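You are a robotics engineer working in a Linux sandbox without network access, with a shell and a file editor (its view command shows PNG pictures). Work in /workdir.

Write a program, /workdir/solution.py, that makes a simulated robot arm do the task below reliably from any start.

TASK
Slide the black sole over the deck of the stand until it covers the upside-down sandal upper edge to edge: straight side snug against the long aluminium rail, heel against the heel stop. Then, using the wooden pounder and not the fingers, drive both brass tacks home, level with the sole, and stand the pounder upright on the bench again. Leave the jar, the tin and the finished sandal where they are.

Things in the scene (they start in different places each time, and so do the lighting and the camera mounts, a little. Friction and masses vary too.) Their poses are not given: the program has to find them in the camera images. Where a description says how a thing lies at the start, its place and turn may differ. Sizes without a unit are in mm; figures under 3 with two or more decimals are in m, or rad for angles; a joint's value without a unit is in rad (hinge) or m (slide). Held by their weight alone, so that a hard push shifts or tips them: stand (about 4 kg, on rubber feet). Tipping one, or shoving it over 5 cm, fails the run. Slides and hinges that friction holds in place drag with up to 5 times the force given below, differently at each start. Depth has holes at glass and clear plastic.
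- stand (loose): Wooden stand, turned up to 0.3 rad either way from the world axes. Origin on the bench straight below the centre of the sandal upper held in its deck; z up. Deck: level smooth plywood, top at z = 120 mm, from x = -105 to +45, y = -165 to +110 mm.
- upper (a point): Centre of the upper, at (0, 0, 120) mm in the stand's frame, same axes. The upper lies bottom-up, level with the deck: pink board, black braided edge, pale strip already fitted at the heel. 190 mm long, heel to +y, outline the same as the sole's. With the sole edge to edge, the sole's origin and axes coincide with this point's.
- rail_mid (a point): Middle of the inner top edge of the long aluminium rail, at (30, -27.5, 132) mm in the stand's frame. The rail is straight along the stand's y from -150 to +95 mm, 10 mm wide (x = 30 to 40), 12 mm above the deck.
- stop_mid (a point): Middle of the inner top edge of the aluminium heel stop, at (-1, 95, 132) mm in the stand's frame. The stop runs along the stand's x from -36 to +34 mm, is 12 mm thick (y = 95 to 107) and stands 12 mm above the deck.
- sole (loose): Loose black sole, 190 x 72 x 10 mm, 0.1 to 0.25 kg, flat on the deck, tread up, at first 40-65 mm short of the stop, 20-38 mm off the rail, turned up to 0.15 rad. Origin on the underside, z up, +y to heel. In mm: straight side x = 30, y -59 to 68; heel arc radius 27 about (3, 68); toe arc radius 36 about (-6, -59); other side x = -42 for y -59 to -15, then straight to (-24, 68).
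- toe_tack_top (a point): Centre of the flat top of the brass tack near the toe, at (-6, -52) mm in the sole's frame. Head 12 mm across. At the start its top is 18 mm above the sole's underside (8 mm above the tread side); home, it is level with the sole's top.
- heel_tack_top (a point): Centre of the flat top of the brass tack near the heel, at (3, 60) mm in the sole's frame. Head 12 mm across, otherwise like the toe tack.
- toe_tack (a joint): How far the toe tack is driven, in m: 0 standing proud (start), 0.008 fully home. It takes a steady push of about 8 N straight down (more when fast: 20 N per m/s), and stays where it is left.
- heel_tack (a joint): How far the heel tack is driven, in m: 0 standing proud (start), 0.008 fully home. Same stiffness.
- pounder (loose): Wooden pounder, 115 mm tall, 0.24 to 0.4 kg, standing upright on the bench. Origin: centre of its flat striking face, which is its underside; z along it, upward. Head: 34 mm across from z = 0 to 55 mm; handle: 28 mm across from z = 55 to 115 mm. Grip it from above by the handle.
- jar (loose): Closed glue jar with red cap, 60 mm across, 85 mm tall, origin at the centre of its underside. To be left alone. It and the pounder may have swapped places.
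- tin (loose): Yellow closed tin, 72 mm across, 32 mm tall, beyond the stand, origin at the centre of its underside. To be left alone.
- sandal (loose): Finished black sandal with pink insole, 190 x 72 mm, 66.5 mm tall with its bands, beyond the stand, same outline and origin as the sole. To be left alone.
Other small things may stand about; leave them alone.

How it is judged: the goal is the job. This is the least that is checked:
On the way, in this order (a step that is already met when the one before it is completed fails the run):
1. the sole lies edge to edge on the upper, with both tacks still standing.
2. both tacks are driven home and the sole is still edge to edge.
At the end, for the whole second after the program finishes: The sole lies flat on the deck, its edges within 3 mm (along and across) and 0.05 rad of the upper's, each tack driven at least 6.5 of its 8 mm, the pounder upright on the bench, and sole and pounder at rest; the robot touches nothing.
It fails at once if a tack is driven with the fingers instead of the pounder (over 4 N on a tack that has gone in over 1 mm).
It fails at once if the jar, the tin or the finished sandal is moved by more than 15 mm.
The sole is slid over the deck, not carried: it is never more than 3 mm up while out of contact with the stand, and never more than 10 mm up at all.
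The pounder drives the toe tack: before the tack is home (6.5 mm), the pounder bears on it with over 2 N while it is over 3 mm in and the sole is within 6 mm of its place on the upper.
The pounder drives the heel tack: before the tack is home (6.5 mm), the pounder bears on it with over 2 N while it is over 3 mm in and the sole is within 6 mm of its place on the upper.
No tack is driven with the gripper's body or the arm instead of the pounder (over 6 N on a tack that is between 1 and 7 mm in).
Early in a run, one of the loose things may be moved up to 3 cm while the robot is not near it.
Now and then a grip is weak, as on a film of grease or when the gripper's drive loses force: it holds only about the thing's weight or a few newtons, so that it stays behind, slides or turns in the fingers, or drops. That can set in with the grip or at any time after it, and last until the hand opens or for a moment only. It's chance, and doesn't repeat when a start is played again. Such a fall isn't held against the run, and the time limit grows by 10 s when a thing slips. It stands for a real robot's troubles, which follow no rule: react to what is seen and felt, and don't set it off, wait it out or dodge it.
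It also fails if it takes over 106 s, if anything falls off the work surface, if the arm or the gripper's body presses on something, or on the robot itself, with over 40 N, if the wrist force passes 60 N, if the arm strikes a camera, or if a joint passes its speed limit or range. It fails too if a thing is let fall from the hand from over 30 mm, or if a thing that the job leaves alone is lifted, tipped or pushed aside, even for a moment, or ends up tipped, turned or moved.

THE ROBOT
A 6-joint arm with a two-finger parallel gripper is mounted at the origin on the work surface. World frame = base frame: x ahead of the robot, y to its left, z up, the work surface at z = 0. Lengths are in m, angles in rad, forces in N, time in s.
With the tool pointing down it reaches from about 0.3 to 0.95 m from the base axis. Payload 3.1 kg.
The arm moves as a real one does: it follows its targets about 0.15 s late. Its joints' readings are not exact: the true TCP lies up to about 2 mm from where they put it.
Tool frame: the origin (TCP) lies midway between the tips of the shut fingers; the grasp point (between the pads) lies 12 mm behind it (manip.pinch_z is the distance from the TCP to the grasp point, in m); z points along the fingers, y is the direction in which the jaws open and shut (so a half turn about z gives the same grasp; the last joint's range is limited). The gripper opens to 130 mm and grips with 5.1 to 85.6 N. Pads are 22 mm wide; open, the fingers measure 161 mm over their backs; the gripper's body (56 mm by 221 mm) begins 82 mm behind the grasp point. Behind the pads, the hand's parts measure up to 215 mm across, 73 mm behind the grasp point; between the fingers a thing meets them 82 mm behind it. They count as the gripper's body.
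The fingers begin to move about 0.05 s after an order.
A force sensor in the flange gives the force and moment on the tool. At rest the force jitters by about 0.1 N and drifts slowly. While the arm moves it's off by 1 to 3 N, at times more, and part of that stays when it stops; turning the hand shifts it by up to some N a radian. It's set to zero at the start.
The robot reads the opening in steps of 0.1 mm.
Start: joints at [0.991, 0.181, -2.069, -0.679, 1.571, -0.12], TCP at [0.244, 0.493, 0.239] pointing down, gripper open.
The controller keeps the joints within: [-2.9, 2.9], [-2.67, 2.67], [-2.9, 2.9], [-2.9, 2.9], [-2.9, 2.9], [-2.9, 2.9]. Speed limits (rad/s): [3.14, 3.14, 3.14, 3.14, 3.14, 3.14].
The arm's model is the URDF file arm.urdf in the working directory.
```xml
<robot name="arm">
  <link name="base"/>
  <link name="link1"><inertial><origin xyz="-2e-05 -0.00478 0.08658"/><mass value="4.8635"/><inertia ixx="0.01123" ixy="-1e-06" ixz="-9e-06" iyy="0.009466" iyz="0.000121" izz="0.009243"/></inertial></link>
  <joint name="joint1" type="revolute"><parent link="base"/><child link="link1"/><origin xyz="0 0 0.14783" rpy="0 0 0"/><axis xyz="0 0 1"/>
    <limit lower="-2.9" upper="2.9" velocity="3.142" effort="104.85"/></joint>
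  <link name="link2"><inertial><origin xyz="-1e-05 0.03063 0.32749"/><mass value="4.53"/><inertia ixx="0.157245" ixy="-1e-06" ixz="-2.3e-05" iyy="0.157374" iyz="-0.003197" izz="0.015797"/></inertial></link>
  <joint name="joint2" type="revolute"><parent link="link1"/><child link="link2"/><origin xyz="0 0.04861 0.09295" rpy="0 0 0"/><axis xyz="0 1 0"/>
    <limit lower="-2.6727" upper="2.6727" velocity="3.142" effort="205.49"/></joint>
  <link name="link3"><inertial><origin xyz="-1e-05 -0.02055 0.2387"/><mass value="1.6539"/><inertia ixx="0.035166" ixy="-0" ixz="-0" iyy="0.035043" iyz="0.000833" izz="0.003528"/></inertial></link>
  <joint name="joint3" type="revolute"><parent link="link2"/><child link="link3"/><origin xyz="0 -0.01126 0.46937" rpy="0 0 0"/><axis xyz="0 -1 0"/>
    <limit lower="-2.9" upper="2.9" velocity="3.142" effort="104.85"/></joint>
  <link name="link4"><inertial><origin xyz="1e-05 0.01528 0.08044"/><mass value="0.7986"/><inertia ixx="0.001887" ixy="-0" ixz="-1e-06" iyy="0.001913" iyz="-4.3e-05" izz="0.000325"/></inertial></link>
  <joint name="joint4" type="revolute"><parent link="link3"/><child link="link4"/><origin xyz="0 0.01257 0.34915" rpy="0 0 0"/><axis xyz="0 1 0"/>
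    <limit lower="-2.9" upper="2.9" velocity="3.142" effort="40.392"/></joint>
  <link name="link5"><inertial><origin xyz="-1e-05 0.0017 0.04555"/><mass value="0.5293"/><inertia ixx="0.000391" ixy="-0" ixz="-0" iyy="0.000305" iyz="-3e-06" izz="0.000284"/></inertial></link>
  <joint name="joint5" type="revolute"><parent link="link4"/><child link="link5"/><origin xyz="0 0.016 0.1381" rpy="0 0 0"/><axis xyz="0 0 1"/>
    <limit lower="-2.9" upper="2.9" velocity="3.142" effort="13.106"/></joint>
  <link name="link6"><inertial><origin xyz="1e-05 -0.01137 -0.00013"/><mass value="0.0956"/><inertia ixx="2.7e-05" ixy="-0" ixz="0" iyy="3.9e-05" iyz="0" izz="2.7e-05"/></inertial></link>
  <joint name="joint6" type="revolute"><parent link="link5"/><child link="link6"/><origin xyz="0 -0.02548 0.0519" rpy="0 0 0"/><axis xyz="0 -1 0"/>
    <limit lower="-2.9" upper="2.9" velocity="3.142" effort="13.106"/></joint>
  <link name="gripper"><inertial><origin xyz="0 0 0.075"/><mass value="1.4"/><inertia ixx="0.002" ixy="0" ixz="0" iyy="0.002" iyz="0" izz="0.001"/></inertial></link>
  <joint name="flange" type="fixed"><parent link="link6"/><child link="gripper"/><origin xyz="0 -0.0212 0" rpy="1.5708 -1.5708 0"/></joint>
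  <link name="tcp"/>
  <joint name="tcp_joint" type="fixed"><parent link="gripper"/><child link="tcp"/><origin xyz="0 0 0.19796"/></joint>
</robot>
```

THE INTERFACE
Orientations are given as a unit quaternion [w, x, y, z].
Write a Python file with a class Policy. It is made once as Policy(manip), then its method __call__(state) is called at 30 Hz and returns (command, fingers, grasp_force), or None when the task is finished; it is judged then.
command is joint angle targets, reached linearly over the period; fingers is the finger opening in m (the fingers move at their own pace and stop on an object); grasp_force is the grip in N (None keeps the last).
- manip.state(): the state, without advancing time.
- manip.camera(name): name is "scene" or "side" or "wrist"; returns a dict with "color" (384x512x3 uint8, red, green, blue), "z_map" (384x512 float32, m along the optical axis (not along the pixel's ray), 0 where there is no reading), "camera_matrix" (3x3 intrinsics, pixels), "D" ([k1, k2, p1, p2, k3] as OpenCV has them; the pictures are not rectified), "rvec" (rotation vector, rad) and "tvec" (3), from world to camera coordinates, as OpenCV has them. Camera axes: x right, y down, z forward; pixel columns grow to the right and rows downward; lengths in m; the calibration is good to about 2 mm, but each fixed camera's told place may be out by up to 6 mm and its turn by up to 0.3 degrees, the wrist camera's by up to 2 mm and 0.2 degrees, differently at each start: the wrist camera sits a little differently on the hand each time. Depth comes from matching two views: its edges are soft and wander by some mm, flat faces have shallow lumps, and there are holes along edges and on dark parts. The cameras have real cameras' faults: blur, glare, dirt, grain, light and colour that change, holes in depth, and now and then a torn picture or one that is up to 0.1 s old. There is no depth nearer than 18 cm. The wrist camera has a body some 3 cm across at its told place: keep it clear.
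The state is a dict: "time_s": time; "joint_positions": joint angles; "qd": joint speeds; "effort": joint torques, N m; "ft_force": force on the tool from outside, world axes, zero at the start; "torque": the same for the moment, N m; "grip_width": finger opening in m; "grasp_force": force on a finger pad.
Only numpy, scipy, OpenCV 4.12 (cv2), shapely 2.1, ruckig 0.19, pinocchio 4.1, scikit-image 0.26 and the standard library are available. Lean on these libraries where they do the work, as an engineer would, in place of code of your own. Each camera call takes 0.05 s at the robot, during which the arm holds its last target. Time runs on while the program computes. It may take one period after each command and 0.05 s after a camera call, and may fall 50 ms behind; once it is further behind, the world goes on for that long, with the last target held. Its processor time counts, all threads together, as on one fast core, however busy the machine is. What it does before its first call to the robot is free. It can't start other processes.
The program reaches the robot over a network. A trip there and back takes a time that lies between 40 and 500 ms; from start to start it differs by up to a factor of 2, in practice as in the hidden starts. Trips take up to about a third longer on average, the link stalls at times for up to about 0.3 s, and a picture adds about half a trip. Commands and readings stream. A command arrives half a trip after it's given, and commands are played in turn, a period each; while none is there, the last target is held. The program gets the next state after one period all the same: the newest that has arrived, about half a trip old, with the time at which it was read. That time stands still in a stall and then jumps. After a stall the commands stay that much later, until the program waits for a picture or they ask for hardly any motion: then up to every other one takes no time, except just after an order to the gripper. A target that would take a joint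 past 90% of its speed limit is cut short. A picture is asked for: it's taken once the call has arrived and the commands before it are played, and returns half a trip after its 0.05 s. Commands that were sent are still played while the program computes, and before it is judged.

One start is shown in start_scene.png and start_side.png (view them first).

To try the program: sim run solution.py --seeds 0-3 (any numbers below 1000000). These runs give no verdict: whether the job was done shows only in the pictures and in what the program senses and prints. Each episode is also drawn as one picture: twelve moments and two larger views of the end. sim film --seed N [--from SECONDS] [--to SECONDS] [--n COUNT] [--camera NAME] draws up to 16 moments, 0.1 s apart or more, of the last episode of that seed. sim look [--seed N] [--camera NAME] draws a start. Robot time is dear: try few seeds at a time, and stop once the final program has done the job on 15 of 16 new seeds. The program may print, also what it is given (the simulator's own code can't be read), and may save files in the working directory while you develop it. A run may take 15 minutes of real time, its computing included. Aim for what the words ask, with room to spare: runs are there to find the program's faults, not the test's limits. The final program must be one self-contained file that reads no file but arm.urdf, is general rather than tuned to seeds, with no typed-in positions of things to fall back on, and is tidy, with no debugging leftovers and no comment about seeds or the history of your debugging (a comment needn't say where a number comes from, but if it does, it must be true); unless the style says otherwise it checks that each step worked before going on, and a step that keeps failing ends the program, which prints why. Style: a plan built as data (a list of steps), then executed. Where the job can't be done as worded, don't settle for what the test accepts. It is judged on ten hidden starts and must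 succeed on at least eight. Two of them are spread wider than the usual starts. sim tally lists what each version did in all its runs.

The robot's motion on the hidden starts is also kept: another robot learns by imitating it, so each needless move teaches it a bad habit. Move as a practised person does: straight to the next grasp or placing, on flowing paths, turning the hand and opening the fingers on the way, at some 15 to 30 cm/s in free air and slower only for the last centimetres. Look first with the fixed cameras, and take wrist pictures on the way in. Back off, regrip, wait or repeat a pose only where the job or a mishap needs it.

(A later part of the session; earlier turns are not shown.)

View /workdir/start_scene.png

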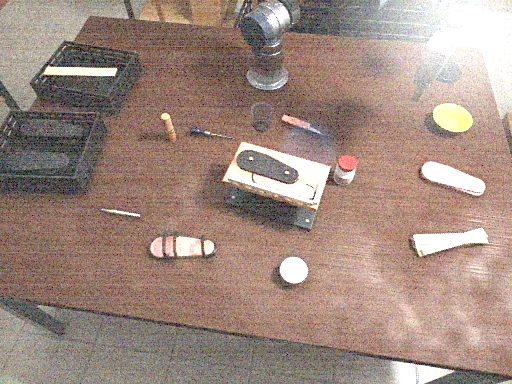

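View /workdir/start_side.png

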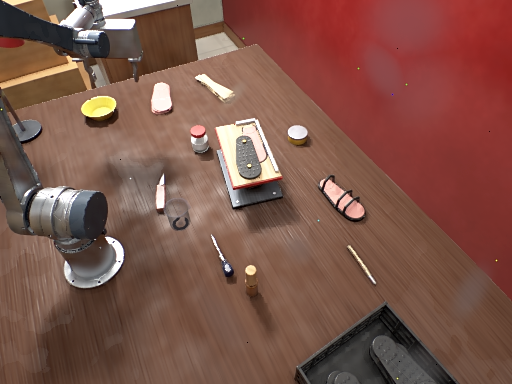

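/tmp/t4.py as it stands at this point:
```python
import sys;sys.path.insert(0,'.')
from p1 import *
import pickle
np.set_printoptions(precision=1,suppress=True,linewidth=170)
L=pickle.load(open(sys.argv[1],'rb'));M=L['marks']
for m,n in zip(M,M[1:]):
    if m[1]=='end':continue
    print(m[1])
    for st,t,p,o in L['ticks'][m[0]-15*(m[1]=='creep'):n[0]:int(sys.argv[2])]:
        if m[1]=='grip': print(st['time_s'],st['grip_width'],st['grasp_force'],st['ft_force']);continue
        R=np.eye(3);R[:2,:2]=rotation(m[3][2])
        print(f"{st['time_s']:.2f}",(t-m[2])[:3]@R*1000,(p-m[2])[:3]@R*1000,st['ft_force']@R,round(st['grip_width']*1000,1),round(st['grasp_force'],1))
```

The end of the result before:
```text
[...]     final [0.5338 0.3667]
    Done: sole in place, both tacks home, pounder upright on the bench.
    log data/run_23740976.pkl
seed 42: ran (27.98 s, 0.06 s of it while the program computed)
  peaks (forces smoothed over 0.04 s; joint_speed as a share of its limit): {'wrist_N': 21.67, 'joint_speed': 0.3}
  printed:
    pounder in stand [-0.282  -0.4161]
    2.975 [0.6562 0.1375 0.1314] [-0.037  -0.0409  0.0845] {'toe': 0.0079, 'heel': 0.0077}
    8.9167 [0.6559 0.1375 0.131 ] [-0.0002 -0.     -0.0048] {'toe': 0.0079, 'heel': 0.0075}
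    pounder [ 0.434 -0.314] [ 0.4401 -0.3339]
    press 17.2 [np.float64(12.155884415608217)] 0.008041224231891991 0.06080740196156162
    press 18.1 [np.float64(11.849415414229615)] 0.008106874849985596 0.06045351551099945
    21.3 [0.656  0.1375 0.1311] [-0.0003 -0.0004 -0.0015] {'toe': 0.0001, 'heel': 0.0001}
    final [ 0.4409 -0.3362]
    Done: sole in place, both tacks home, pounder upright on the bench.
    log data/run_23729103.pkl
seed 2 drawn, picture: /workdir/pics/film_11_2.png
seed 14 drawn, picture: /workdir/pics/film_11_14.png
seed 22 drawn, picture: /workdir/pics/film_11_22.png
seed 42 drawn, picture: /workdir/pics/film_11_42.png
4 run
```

```bash
cd /workdir; python3 /tmp/t4.py data/run_23784093.pkl 3 > /tmp/o; grep -n creep /tmp/o; sed -n 1,190p /tmp/o
```

```bash
cd /workdir; sim film --seed 2 --from 10.5 --to 14.5 --n 12 --camera wrist
```

```text
1:creep
35:creep
65:creep
92:creep
132:creep
164:creep
176:creep
216:creep
252:creep
creep
4.26 [-9.1 54.7  0.1] [-7.1 54.6 14. ] [-1.8 -0.2  0.2] 83.0 0.0
4.37 [-9.1 54.7  0. ] [-7.4 54.5  6.8] [-2.9 -0.3 -0.1] 83.0 0.0
4.46 [-9.1 54.7  0. ] [-7.9 54.2  2.9] [-3.   0.   0.3] 83.0 0.0
4.56 [-9.1 54.7  0. ] [-8.3 54.4  1.2] [-2.7 -0.   0.4] 83.0 0.0
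4.67 [-9.1 54.7  0. ] [-8.6 54.5  0.5] [-2.5 -0.   0.5] 76.5 0.0
4.76 [-9.1 54.7  0. ] [-8.6 54.7  0.5] [-2.7 -0.5  2.5] 71.8 15.0
4.86 [-9.4 54.6  0. ] [-8.6 54.7  0.5] [-2.1 -0.8  3.2] 71.8 15.0
4.97 [-10.9  54.3   0. ] [-8.6 54.7  0.5] [-2.2 -1.   4.3] 71.8 15.0
5.06 [-14.6  53.7   0. ] [-8.6 54.8  0.5] [-2.5 -0.3  5. ] 71.8 15.0
5.16 [-21.2  52.7   0. ] [-9.2 55.3  0.5] [-3.2 -0.7  9.7] 71.8 15.0
5.26 [-29.9  51.3   0. ] [-11.   56.    0.5] [-1.1  1.  10.7] 71.8 15.0
5.37 [-38.6  49.6   0. ] [-15.6  55.3   0.5] [-0.9  1.5  8.7] 71.8 15.0
5.47 [-46.4  47.5   0. ] [-22.4  54.3   0.5] [-0.   0.4  8.8] 71.8 15.0
5.56 [-53.2  45.2   0. ] [-29.8  53.    0.5] [-1.1  1.3  9.1] 71.8 15.0
5.67 [-58.9  42.6   0. ] [-38.7  51.2   0.5] [0.7 0.2 7.4] 71.8 15.0
5.77 [-63.5  39.7   0. ] [-46.6  49.7   0.5] [ 0.9 -0.2  8.6] 71.8 15.0
5.86 [-66.8  36.7   0. ] [-52.8  48.    0.5] [-0.1 -0.2  8.1] 71.8 15.0
5.96 [-68.7  33.6   0. ] [-58.7  45.9   0.5] [-1.1  1.8  7.5] 71.8 15.0
6.07 [-69.4  30.4   0. ] [-63.6  43.3   0.4] [-2.   2.   9.6] 71.8 15.0
6.16 [-68.7  27.1   0. ] [-66.7  40.8   0.4] [-2.1  3.   9.8] 71.8 15.0
6.26 [-66.7  23.8   0. ] [-68.8  37.7   0.3] [-3.3  0.9 10.9] 71.8 15.0
6.37 [-63.5  20.6   0. ] [-69.6  34.2   0.2] [-5.5  2.4 12.3] 71.8 15.0
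6.47 [-58.9  17.5   0. ] [-68.7  30.8   0.2] [-5.4  1.2 13.4] 71.8 15.0
6.56 [-53.2  14.5   0. ] [-67.   27.7   0.2] [-3.9  0.2 12.1] 71.8 15.0
6.66 [-46.4  11.7   0. ] [-64.5  24.    0.2] [-4.5 -1.5  7.8] 71.8 15.0
6.77 [-38.6   9.1   0. ] [-59.6  20.2   0.2] [-2.7  0.1  7.7] 71.8 15.0
6.87 [-29.8   6.7   0. ] [-53.6  17.3   0.2] [-3.  -0.6  8.9] 71.8 15.0
6.96 [-20.4   4.7   0. ] [-47.2  14.9   0.2] [-3.1 -0.4  8.2] 71.8 15.0
7.06 [-11.2   2.9   0. ] [-39.4  12.7   0.2] [-3.2 -0.4  8.1] 71.8 15.0
7.16 [-4.5  1.6  0. ] [-30.6  10.5   0.2] [-2.6 -0.5  9.2] 71.8 15.0
7.27 [-1.2  0.6  0. ] [-20.7   8.5   0.3] [-2.6 -0.4 10. ] 71.8 15.0
7.37 [-0.2  0.1  0. ] [-12.6   7.    0.3] [-2.9  1.1  8.4] 71.8 15.0
7.46 [-0.  0.  0.] [-7.3  5.9  0.3] [-1.5  1.5  8.2] 71.8 15.0
creep
10.93 [-22.2 -24.1   0. ] [-32.3 -34.8   5. ] [-0.9 -2.2  0.3] 109.7 0.0
11.02 [-15.7 -19.6   0. ] [-31.7 -32.8   1.5] [-2.2 -1.8 -0.3] 109.7 0.0
11.12 [ -9.6 -15.5   0. ] [-26.8 -28.6   0.4] [-1.8 -1.3  0.3] 109.7 0.1
11.21 [ -5.8 -12.9   0. ] [-21.3 -24.6   0.6] [-1.3 -2.1  0.6] 109.7 0.2
11.32 [ -4.6 -12.    0. ] [-14.6 -19.6   0.4] [-2.1 -1.7  0.5] 109.7 0.2
11.42 [ -4.2 -11.8   0. ] [ -9.5 -15.8   0.2] [-1.  -1.   0.4] 109.7 0.2
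11.52 [ -3.4 -11.3   0. ] [ -6.7 -13.6  -0. ] [-3.4 -2.6  1.2] 109.7 1.4
11.62 [ -5.6 -10.6   0. ] [ -5.9 -12.3  -0.3] [-6.3 -4.   3.8] 109.8 3.4
11.72 [-5.6 -9.7  0. ] [ -5.4 -11.   -0.3] [-7.2 -4.9  5.6] 109.8 4.0
11.82 [-5.6 -8.8  0. ] [ -5.5 -10.1  -0.2] [-4.2 -3.9  3. ] 109.8 2.6
11.93 [-5.6 -7.9  0. ] [-5.7 -9.6 -0.2] [-3.8 -3.7  2.8] 109.8 2.4
12.03 [-5.6 -7.   0. ] [-5.8 -9.2 -0.2] [-3.9 -3.6  2.6] 109.8 2.5
12.12 [-5.6 -6.1  0. ] [-5.9 -9.  -0.2] [-4.4 -4.   2.5] 109.8 2.8
12.21 [-5.6 -5.2  0. ] [-5.9 -8.3 -0.2] [-4.3 -3.6  1.6] 109.8 2.6
12.32 [-5.6 -4.3  0. ] [-5.8 -6.7 -0.1] [-3.7 -3.   0.4] 109.8 2.0
12.43 [-5.6 -3.4  0. ] [-5.8 -5.1  0.1] [-3.1 -1.5 -0.6] 109.8 1.5
12.53 [-5.6 -2.5  0. ] [-5.7 -4.4  0. ] [-3.  -3.  -0.2] 109.8 1.7
12.62 [-5.6 -1.6  0. ] [-5.7 -3.8  0. ] [-3.3 -2.8  0.2] 109.8 1.8
12.72 [-5.6 -0.7  0. ] [-5.7 -3.   0. ] [-3.7 -3.   0.5] 109.8 1.9
12.82 [-5.6  0.2  0. ] [-5.6 -2.2  0. ] [-4.  -3.   0.8] 109.8 2.0
12.93 [-5.6  1.1  0. ] [-5.6 -1.3  0. ] [-4.2 -3.1  0.6] 109.8 2.0
13.03 [-5.6  2.   0. ] [-5.6 -0.4 -0. ] [-4.  -3.   0.9] 109.8 2.0
13.12 [-5.6  2.9  0. ] [-5.6  0.5  0. ] [-3.9 -2.7  0.7] 109.8 2.0
13.22 [-5.6  3.8  0. ] [-5.6  1.3 -0. ] [-4.1 -3.   0.5] 109.8 2.0
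13.32 [-5.6  4.7  0. ] [-5.6  2.3 -0. ] [-3.9 -3.   0.5] 109.8 2.0
13.42 [-5.6  5.6  0. ] [-5.6  3.1 -0. ] [-4.1 -3.3  0.5] 109.8 2.0
13.53 [-5.6  6.5  0. ] [-5.6  4.1  0. ] [-3.8 -3.   0.6] 109.8 1.9
13.62 [-5.6  7.4  0. ] [-5.6  4.9  0. ] [-3.7 -3.   0.7] 109.8 1.9
13.72 [-5.6  8.3  0. ] [-5.5  5.3 -0. ] [-5.2 -4.1  1.6] 109.8 2.8
creep
17.22 [-16.8   0.1   0. ] [-22.1  -1.5  19.7] [-1.5 -0.9  0.1] 109.7 0.0
17.32 [-12.2  -2.7   0. ] [-22.   -1.7  11.3] [-1.4 -0.6  0.2] 109.7 0.0
17.43 [-7.9 -5.6  0. ] [-21.2  -1.3   5.5] [-1.6 -1.2 -0.6] 109.7 0.0
17.52 [-5.3 -7.5  0. ] [-20.1  -0.7   2.2] [-1.  -1.1  0.4] 109.7 0.0
17.62 [-4.5 -8.   0. ] [-18.6  -0.2  -0.1] [-1.2 -1.5  0.5] 109.7 0.0
17.72 [-4.2 -7.8  0. ] [-14.7  -0.9  -0.1] [-1.3 -1.5 -0.3] 109.7 0.0
17.82 [-3.4 -7.3  0. ] [-9.9 -3.2  0.2] [-1.2 -0.6 -0.2] 109.8 0.3
17.92 [-2.6 -6.8  0. ] [-7.5 -4.8  0.1] [-1.7 -1.4  0.2] 109.8 0.4
18.02 [-1.8 -6.3  0. ] [-6. -6.  0.] [-2.2 -1.5  0.9] 109.8 0.5
18.12 [-1.  -5.8  0. ] [-4.7 -6.6  0. ] [-2.9 -1.2  1.4] 109.8 0.7
18.22 [-0.2 -5.3  0. ] [-3.7 -6.7  0. ] [-2.7 -1.3  1.6] 109.7 0.7
18.32 [ 0.6 -4.8  0. ] [-2.7 -6.5  0. ] [-2.2 -1.3  1.1] 109.7 0.7
18.43 [-1.4 -4.2  0. ] [-1.9 -6.6 -0.1] [-4.6 -2.2  2.3] 109.7 1.2
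18.52 [-1.4 -3.3  0. ] [-0.6 -7.4 -0.1] [-3.8 -2.3  1.1] 109.7 1.0
18.62 [-1.4 -2.4  0. ] [ 0.2 -7.3 -0.3] [-4. -3.  1.] 109.7 1.2
18.73 [-1.4 -1.5  0. ] [ 0.5 -7.3 -0.4] [-3.2 -3.7 -0. ] 109.7 1.1
18.82 [-1.4 -0.6  0. ] [ 0.  -5.4 -0.2] [-1.1 -0.9 -0.3] 109.7 0.0
18.92 [-1.4  0.3  0. ] [-0.4 -4.1 -0.2] [-1.1 -1.1  0.1] 109.7 0.0
18.97 [-1.4  0.9  0. ] [-0.7 -3.4 -0.2] [-1.1 -0.7 -0.3] 109.7 0.0
18.97 [-1.4  0.9  0. ] [-0.7 -3.4 -0.2] [-1.1 -0.7 -0.3] 109.7 0.0
19.22 [-1.4  1.8  0. ] [-1.5 -0.6 -0. ] [-1.  -1.4 -0.2] 109.7 0.0
19.32 [-1.4  2.7  0. ] [-1.3  0.3  0.2] [-1.3 -1.1  0.1] 109.7 0.0
19.42 [-1.4  3.6  0. ] [-1.2  0.8  0.4] [-0.9 -1.4 -0.4] 109.7 0.0
19.52 [-1.4  4.5  0. ] [-1.1  1.5  0.4] [-0.7 -2.5 -0. ] 109.8 0.5
19.62 [-1.4  5.4  0. ] [-1.   1.9  0.3] [-1.6 -5.2  0.3] 109.8 1.8
19.72 [-1.4  6.3  0. ] [-1.   2.1  0.2] [-1.5 -7.6  1.9] 109.8 3.0
creep
24.48 [ 141.5 -303.2 -138. ] [ 143.9 -302.  -119.7] [-0.6 -1.7  1.2] 55.0 0.0
24.57 [ 141.5 -303.2 -138. ] [ 143.1 -302.  -128.5] [-0.8 -1.6 -0.1] 55.0 0.0
24.67 [ 141.5 -303.2 -138. ] [ 142.4 -302.2 -134.5] [-1.1 -2.  -0.3] 55.0 0.0
24.77 [ 141.5 -303.2 -138. ] [ 142.2 -302.4 -136.7] [-1.4 -1.2 -0. ] 55.0 0.0
24.87 [ 141.5 -303.2 -138. ] [ 142.2 -302.5 -137.3] [-1.3 -1.6  0.3] 36.4 0.0
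24.97 [ 141.5 -303.2 -137.9] [ 142.  -303.1 -137.4] [-1.2 -1.2  1.1] 27.6 15.0
25.06 [ 141.5 -303.2 -134.5] [ 142.  -303.2 -137.4] [-1.1 -1.5  1.8] 27.6 15.0
25.06 [ 141.5 -303.2 -120.5] [ 142.  -303.2 -137.4] [-1.1 -1.5  1.8] 27.6 15.0
25.27 [ 141.5 -303.2  -95.9] [ 142.  -303.3 -137.5] [-0.9 -1.2  2.3] 27.6 15.0
25.36 [ 140.7 -301.4  -69.2] [ 141.8 -303.4 -137.4] [ 0.1 -1.7 -0.1] 27.6 15.0
25.47 [ 136.4 -292.3  -47.4] [ 138.4 -303.1 -133.5] [-2.5 -1.  -5.4] 27.6 15.0
25.57 [ 127.9 -273.9  -31.7] [ 137.6 -304.  -118. ] [-1.5 -1.1 -3.9] 27.6 15.0
25.67 [ 117.5 -251.6  -18.8] [ 138.2 -304.   -94.8] [-0.6 -1.4 -3. ] 27.6 15.0
25.77 [ 106.9 -229.1   -6. ] [ 136.4 -300.3  -68.8] [-0.7 -3.2 -2.2] 27.6 15.0
25.88 [  96.4 -206.5    6.8] [ 132.3 -288.9  -48. ] [ 0.3 -3.1 -2.9] 27.6 15.0
25.97 [  85.8 -183.9   19.4] [ 125.7 -272.6  -32.5] [-0.9 -2.8 -3. ] 27.6 15.0
26.07 [  75.  -160.7   29.5] [ 115.  -249.6  -17.6] [-1.7 -2.4 -2.2] 27.6 15.0
26.18 [  63.7 -136.4   34.2] [ 104.8 -227.3   -4.5] [-1.6 -2.  -4.2] 27.6 15.0
26.27 [  51.9 -111.2   35. ] [  94.5 -204.8    8.4] [-2.2 -2.  -3.5] 27.6 15.0
26.38 [ 40.1 -85.8  35. ] [  84.2 -181.9   20.1] [-0.9 -1.5 -2.9] 27.6 15.0
26.46 [ 28.2 -60.5  35. ] [  75.3 -162.3   27.3] [-0.6 -2.4 -2.4] 27.6 15.0
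26.56 [ 16.5 -35.3  34.9] [  64.2 -137.7   32.1] [-1.  -1.7 -1.1] 27.6 15.0
26.68 [  6.5 -13.9  33.3] [  50.3 -108.3   33.6] [-0.3 -0.9 -3. ] 27.6 15.0
26.77 [ 1.2 -2.5 27.8] [ 39.4 -85.1  33.9] [-0.7 -1.8 -2. ] 27.6 15.0
26.88 [ 0.  -0.  18.9] [ 26.3 -57.7  33.6] [-1.2 -1.7 -3.9] 27.6 15.0
26.97 [ 0.   0.  10.5] [ 15.5 -34.4  32.8] [-2.6 -1.5 -3.7] 27.6 15.0
27.07 [0. 0. 6.] [  6.8 -15.7  30.3] [-1.9  1.5 -3.9] 27.6 15.0
27.17 [0. 0. 5.] [ 2.5 -5.8 25.6] [-1.1 -0.5 -2. ] 27.6 15.0
27.27 [0.  0.  3.9] [ 0.5 -2.  17. ] [-1.4 -0.8 -3.6] 27.6 15.0
27.37 [0.  0.  2.3] [-0.1 -1.  10.7] [-2.2 -0.4 -3.3] 27.6 15.0
27.46 [0.  0.  0.7] [-0.5 -0.7  7.1] [-0.6 -1.  -4.8] 27.6 15.0
27.57 [ 0.   0.  -0.7] [-2.2 -1.   6.6] [ 0.2 -1.5  7.7] 27.6 15.0
27.67 [ 0.   0.  -1.9] [-1.7 -1.   6.5] [-0.3 -1.2  9.8] 27.6 15.0
27.77 [ 0.   0.  -3.1] [-1.  -0.9  4.9] [-1.7 -1.6  9.1] 27.1 55.0
27.88 [ 0.   0.  -4.4] [-1.3 -0.9  3.4] [-0.9 -1.5  9.4] 27.1 55.0
27.97 [ 0.   0.  -5.6] [-1.6 -0.9  2.5] [-0.  -0.6  9.7] 27.1 55.0
28.07 [ 0.   0.  -6.8] [-1.6 -0.9  1.2] [-0.  -0.8  9.5] 27.1 55.0
28.18 [ 0.  0. -8.] [-1.6 -0.9 -0. ] [ 0.2 -0.9  9.1] 27.1 55.0
28.27 [ 0.   0.  -9.2] [-1.7 -1.  -1.1] [-0.2 -0.8  9.4] 27.1 55.0
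creep
27.84 [  -9.4 -112.   -10.6] [ -10.5 -112.8   -2.8] [-1.7 -1.3  8.9] 27.1 55.0
27.93 [  -9.4 -112.   -11.8] [ -10.9 -112.9   -3.8] [-0.7 -0.9  8.9] 27.1 55.0
28.03 [  -9.4 -112.   -13. ] [ -11.  -112.9   -4.8] [ 0.2 -1.   9.1] 27.1 55.0
28.13 [  -9.4 -112.   -14.3] [ -11.  -112.9   -6.1] [-0.1 -1.2  9.3] 27.1 55.0
28.24 [  -9.4 -112.   -15.5] [ -11.1 -112.9   -7.4] [ 0.  -0.9  9.6] 27.1 55.0
28.34 [  -9.4 -112.   -16.2] [ -10.6 -112.8   -8. ] [-2.6 -1.9 16.6] 27.1 55.0
28.36 [  -9.4 -112.   -12.8] [ -10.5 -112.8   -8. ] [-3.6 -1.8 17.7] 27.1 55.0
28.54 [  -9.3 -110.6   -0.2] [  -9.5 -112.5   -8.6] [-3.7 -2.  22.5] 27.6 15.0
28.63 [  -8.5 -101.1   14.9] [  -8.9 -112.4   -8.6] [-4.5 -2.1 24.2] 27.6 15.0
28.73 [ -6.7 -79.8  21.4] [  -8.8 -112.4   -8.6] [-3.3 -2.  17.3] 27.6 15.0
28.83 [ -4.4 -52.4  22. ] [ -11.9 -112.8   -7.1] [-2.1 -2.3 -5.7] 27.6 15.0
28.93 [ -2.2 -25.9  21.5] [ -10.1 -107.5    3.9] [-1.5 -2.7 -3.2] 27.6 15.0
29.03 [-0.6 -7.4 18.2] [ -7.6 -91.8  13.6] [-1.2 -3.5 -3.5] 27.6 15.0
29.13 [-0.1 -0.6 11.7] [ -5.2 -69.1  18.7] [-0.3 -2.  -2.4] 27.6 15.0
29.23 [-0.   0.   6.5] [ -3.1 -44.1  19.7] [-0.4 -2.1 -0.9] 27.6 15.0
29.33 [-0.   0.   5.1] [ -3.  -20.5  17.7] [-1.8  3.4 -1.9] 27.6 15.0
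29.44 [-0.   0.   4.5] [-2.5 -8.  12.2] [-0.9 -0.5 -2.1] 27.6 15.0
29.53 [-0.   0.   2.9] [-1.6 -3.3  8.2] [-1.  -0.7 -3.5] 27.6 15.0
29.64 [-0.   0.   1.3] [-0.7 -1.3  6.1] [-0.8 -1.4 -3. ] 27.6 15.0
29.74 [-0.   0.  -0.3] [-1.  -0.9  5.2] [-1.8 -1.4 -2.9] 27.6 15.0
29.83 [-0.   0.  -1.9] [-0.1 -0.4  4.5] [-1.1 -1.6 -2.4] 27.6 15.0
29.93 [-0.   0.  -3.5] [-0.4 -0.5  2.7] [-1.3 -2.1 -3. ] 27.6 15.0
30.04 [-0.   0.  -5.1] [-1.2 -0.7  0.4] [-1.3 -1.6 -2.9] 27.6 15.0
30.13 [-0.   0.  -6.7] [-1.  -0.7 -0.3] [-2.2 -2.   4.2] 27.6 15.0
30.23 [-0.  0. -8.] [-0.2 -0.5 -0.8] [-3.4 -2.   7.4] 27.6 15.0
30.34 [-0.   0.  -9.3] [-0.3 -0.5 -2.6] [-3.  -2.1  7.5] 27.2 55.0
30.44 [ -0.    0.  -10.6] [-0.7 -0.6 -3.8] [-2.1 -1.8  7. ] 27.2 55.0
30.53 [ -0.    0.  -11.9] [-0.9 -0.6 -4.9] [-2.1 -1.3  6.8] 27.2 55.0
30.63 [ -0.    0.  -13.3] [-0.9 -0.6 -6.2] [-2.4 -1.7  7. ] 27.2 55.0
30.63 [ -0.    0.  -13.3] [-0.9 -0.6 -6.2] [-2.4 -1.7  7. ] 27.2 55.0
30.63 [ -0.    0.  -13.3] [-0.9 -0.6 -6.2] [-2.4 -1.7  7. ] 27.2 55.0
creep
30.63 [-132.1  415.2  124.9] [-133.1  414.6  132. ] [-2.4 -1.7  7. ] 27.2 55.0
30.63 [-132.1  415.2  124.9] [-133.1  414.6  132. ] [-2.4 -1.7  7. ] 27.2 55.0
30.63 [-132.1  415.2  124.9] [-133.1  414.6  132. ] [-2.4 -1.7  7. ] 27.2 55.0
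30.98 [-132.1  415.2  125. ] [-132.5  414.7  130. ] [-4.9 -2.8 14.3] 27.2 55.0
31.07 [-132.2  415.1  128.5] [-132.3  414.8  130. ] [-5.2 -3.  15.9] 27.2 55.0
31.17 [-132.3  414.8  130. ] [-132.1  415.   129.7] [-3.7 -2.4 14.5] 27.6 14.9
31.27 [-132.2  414.7  133.4] [-131.1  415.2  129.7] [-4.3 -2.9 15.2] 27.6 15.0
31.37 [-131.2  411.5  144. ] [-131.   415.3  129.8] [-4.1 -2.3 11.8] 27.6 15.0
31.47 [-127.   398.1  154.6] [-131.1  415.2  129.8] [-3.1 -2.   7.9] 27.6 15.0
31.57 [-123.3  386.7  154.5] [-132.6  414.9  129.9] [-0.1 -1.3 -2. ] 27.6 15.0
31.67 [-132.2  413.8  130.9] [-134.3  413.3  133.2] [-1.5 -0.8 -4.7] 27.6 15.0
creep
31.23 [-132.3  414.8  131.5] [-131.4  415.1  129.7] [-4.2 -2.7 15.9] 27.6 15.0
31.32 [-131.8  413.4  139.9] [-131.   415.2  129.8] [-3.8 -2.6 12. ] 27.6 15.0
31.44 [-128.8  403.9  151.7] [-131.   415.2  129.8] [-3.6 -2.3 10.2] 27.6 15.0
31.53 [-122.2  383.2  157.5] [-131.6  415.1  129.8] [-1.7 -1.6  4. ] 27.6 15.0
31.63 [-130.4  408.2  135.7] [-134.2  414.1  131. ] [-2.  -0.8 -5.4] 27.6 15.0
31.74 [-132.6  414.9  130. ] [-132.   409.6  141.2] [-0.7  0.1 -3. ] 27.6 15.0
31.83 [-132.5  414.8  133.3] [-127.1  398.7  150.4] [-0.8 -1.7 -1.8] 27.6 15.0
31.94 [-131.5  411.6  143.9] [-124.2  396.9  148.8] [-0.9 -1.5 -0.8] 27.6 15.0
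32.03 [-127.2  398.3  154.6] [-128.   405.4  139. ] [-1.8 -0.9 -4.5] 27.6 15.0
32.14 [-119.8  374.9  157.9] [-131.6  412.7  134.8] [-0.8 -1.3 -4.1] 27.6 15.0
32.23 [-111.3  348.3  158. ] [-132.9  412.7  136.2] [-1.4 -1.3 -4.7] 27.6 15.0
32.33 [-102.8  321.6  158. ] [-131.1  407.5  144.8] [-1.7  1.9 -2.3] 27.6 15.0
32.44 [-94.2 294.9 158. ] [-124.6  391.1  153.5] [-2.1  1.  -2.6] 27.6 15.0
32.48 [-85.7 268.3 158. ] [-122.1  384.2  155.1] [-2.1 -0.1 -3.1] 27.6 15.0
```

```text
picture: /workdir/pics/part_0_2.png
```

View /workdir/pics/part_0_2.png

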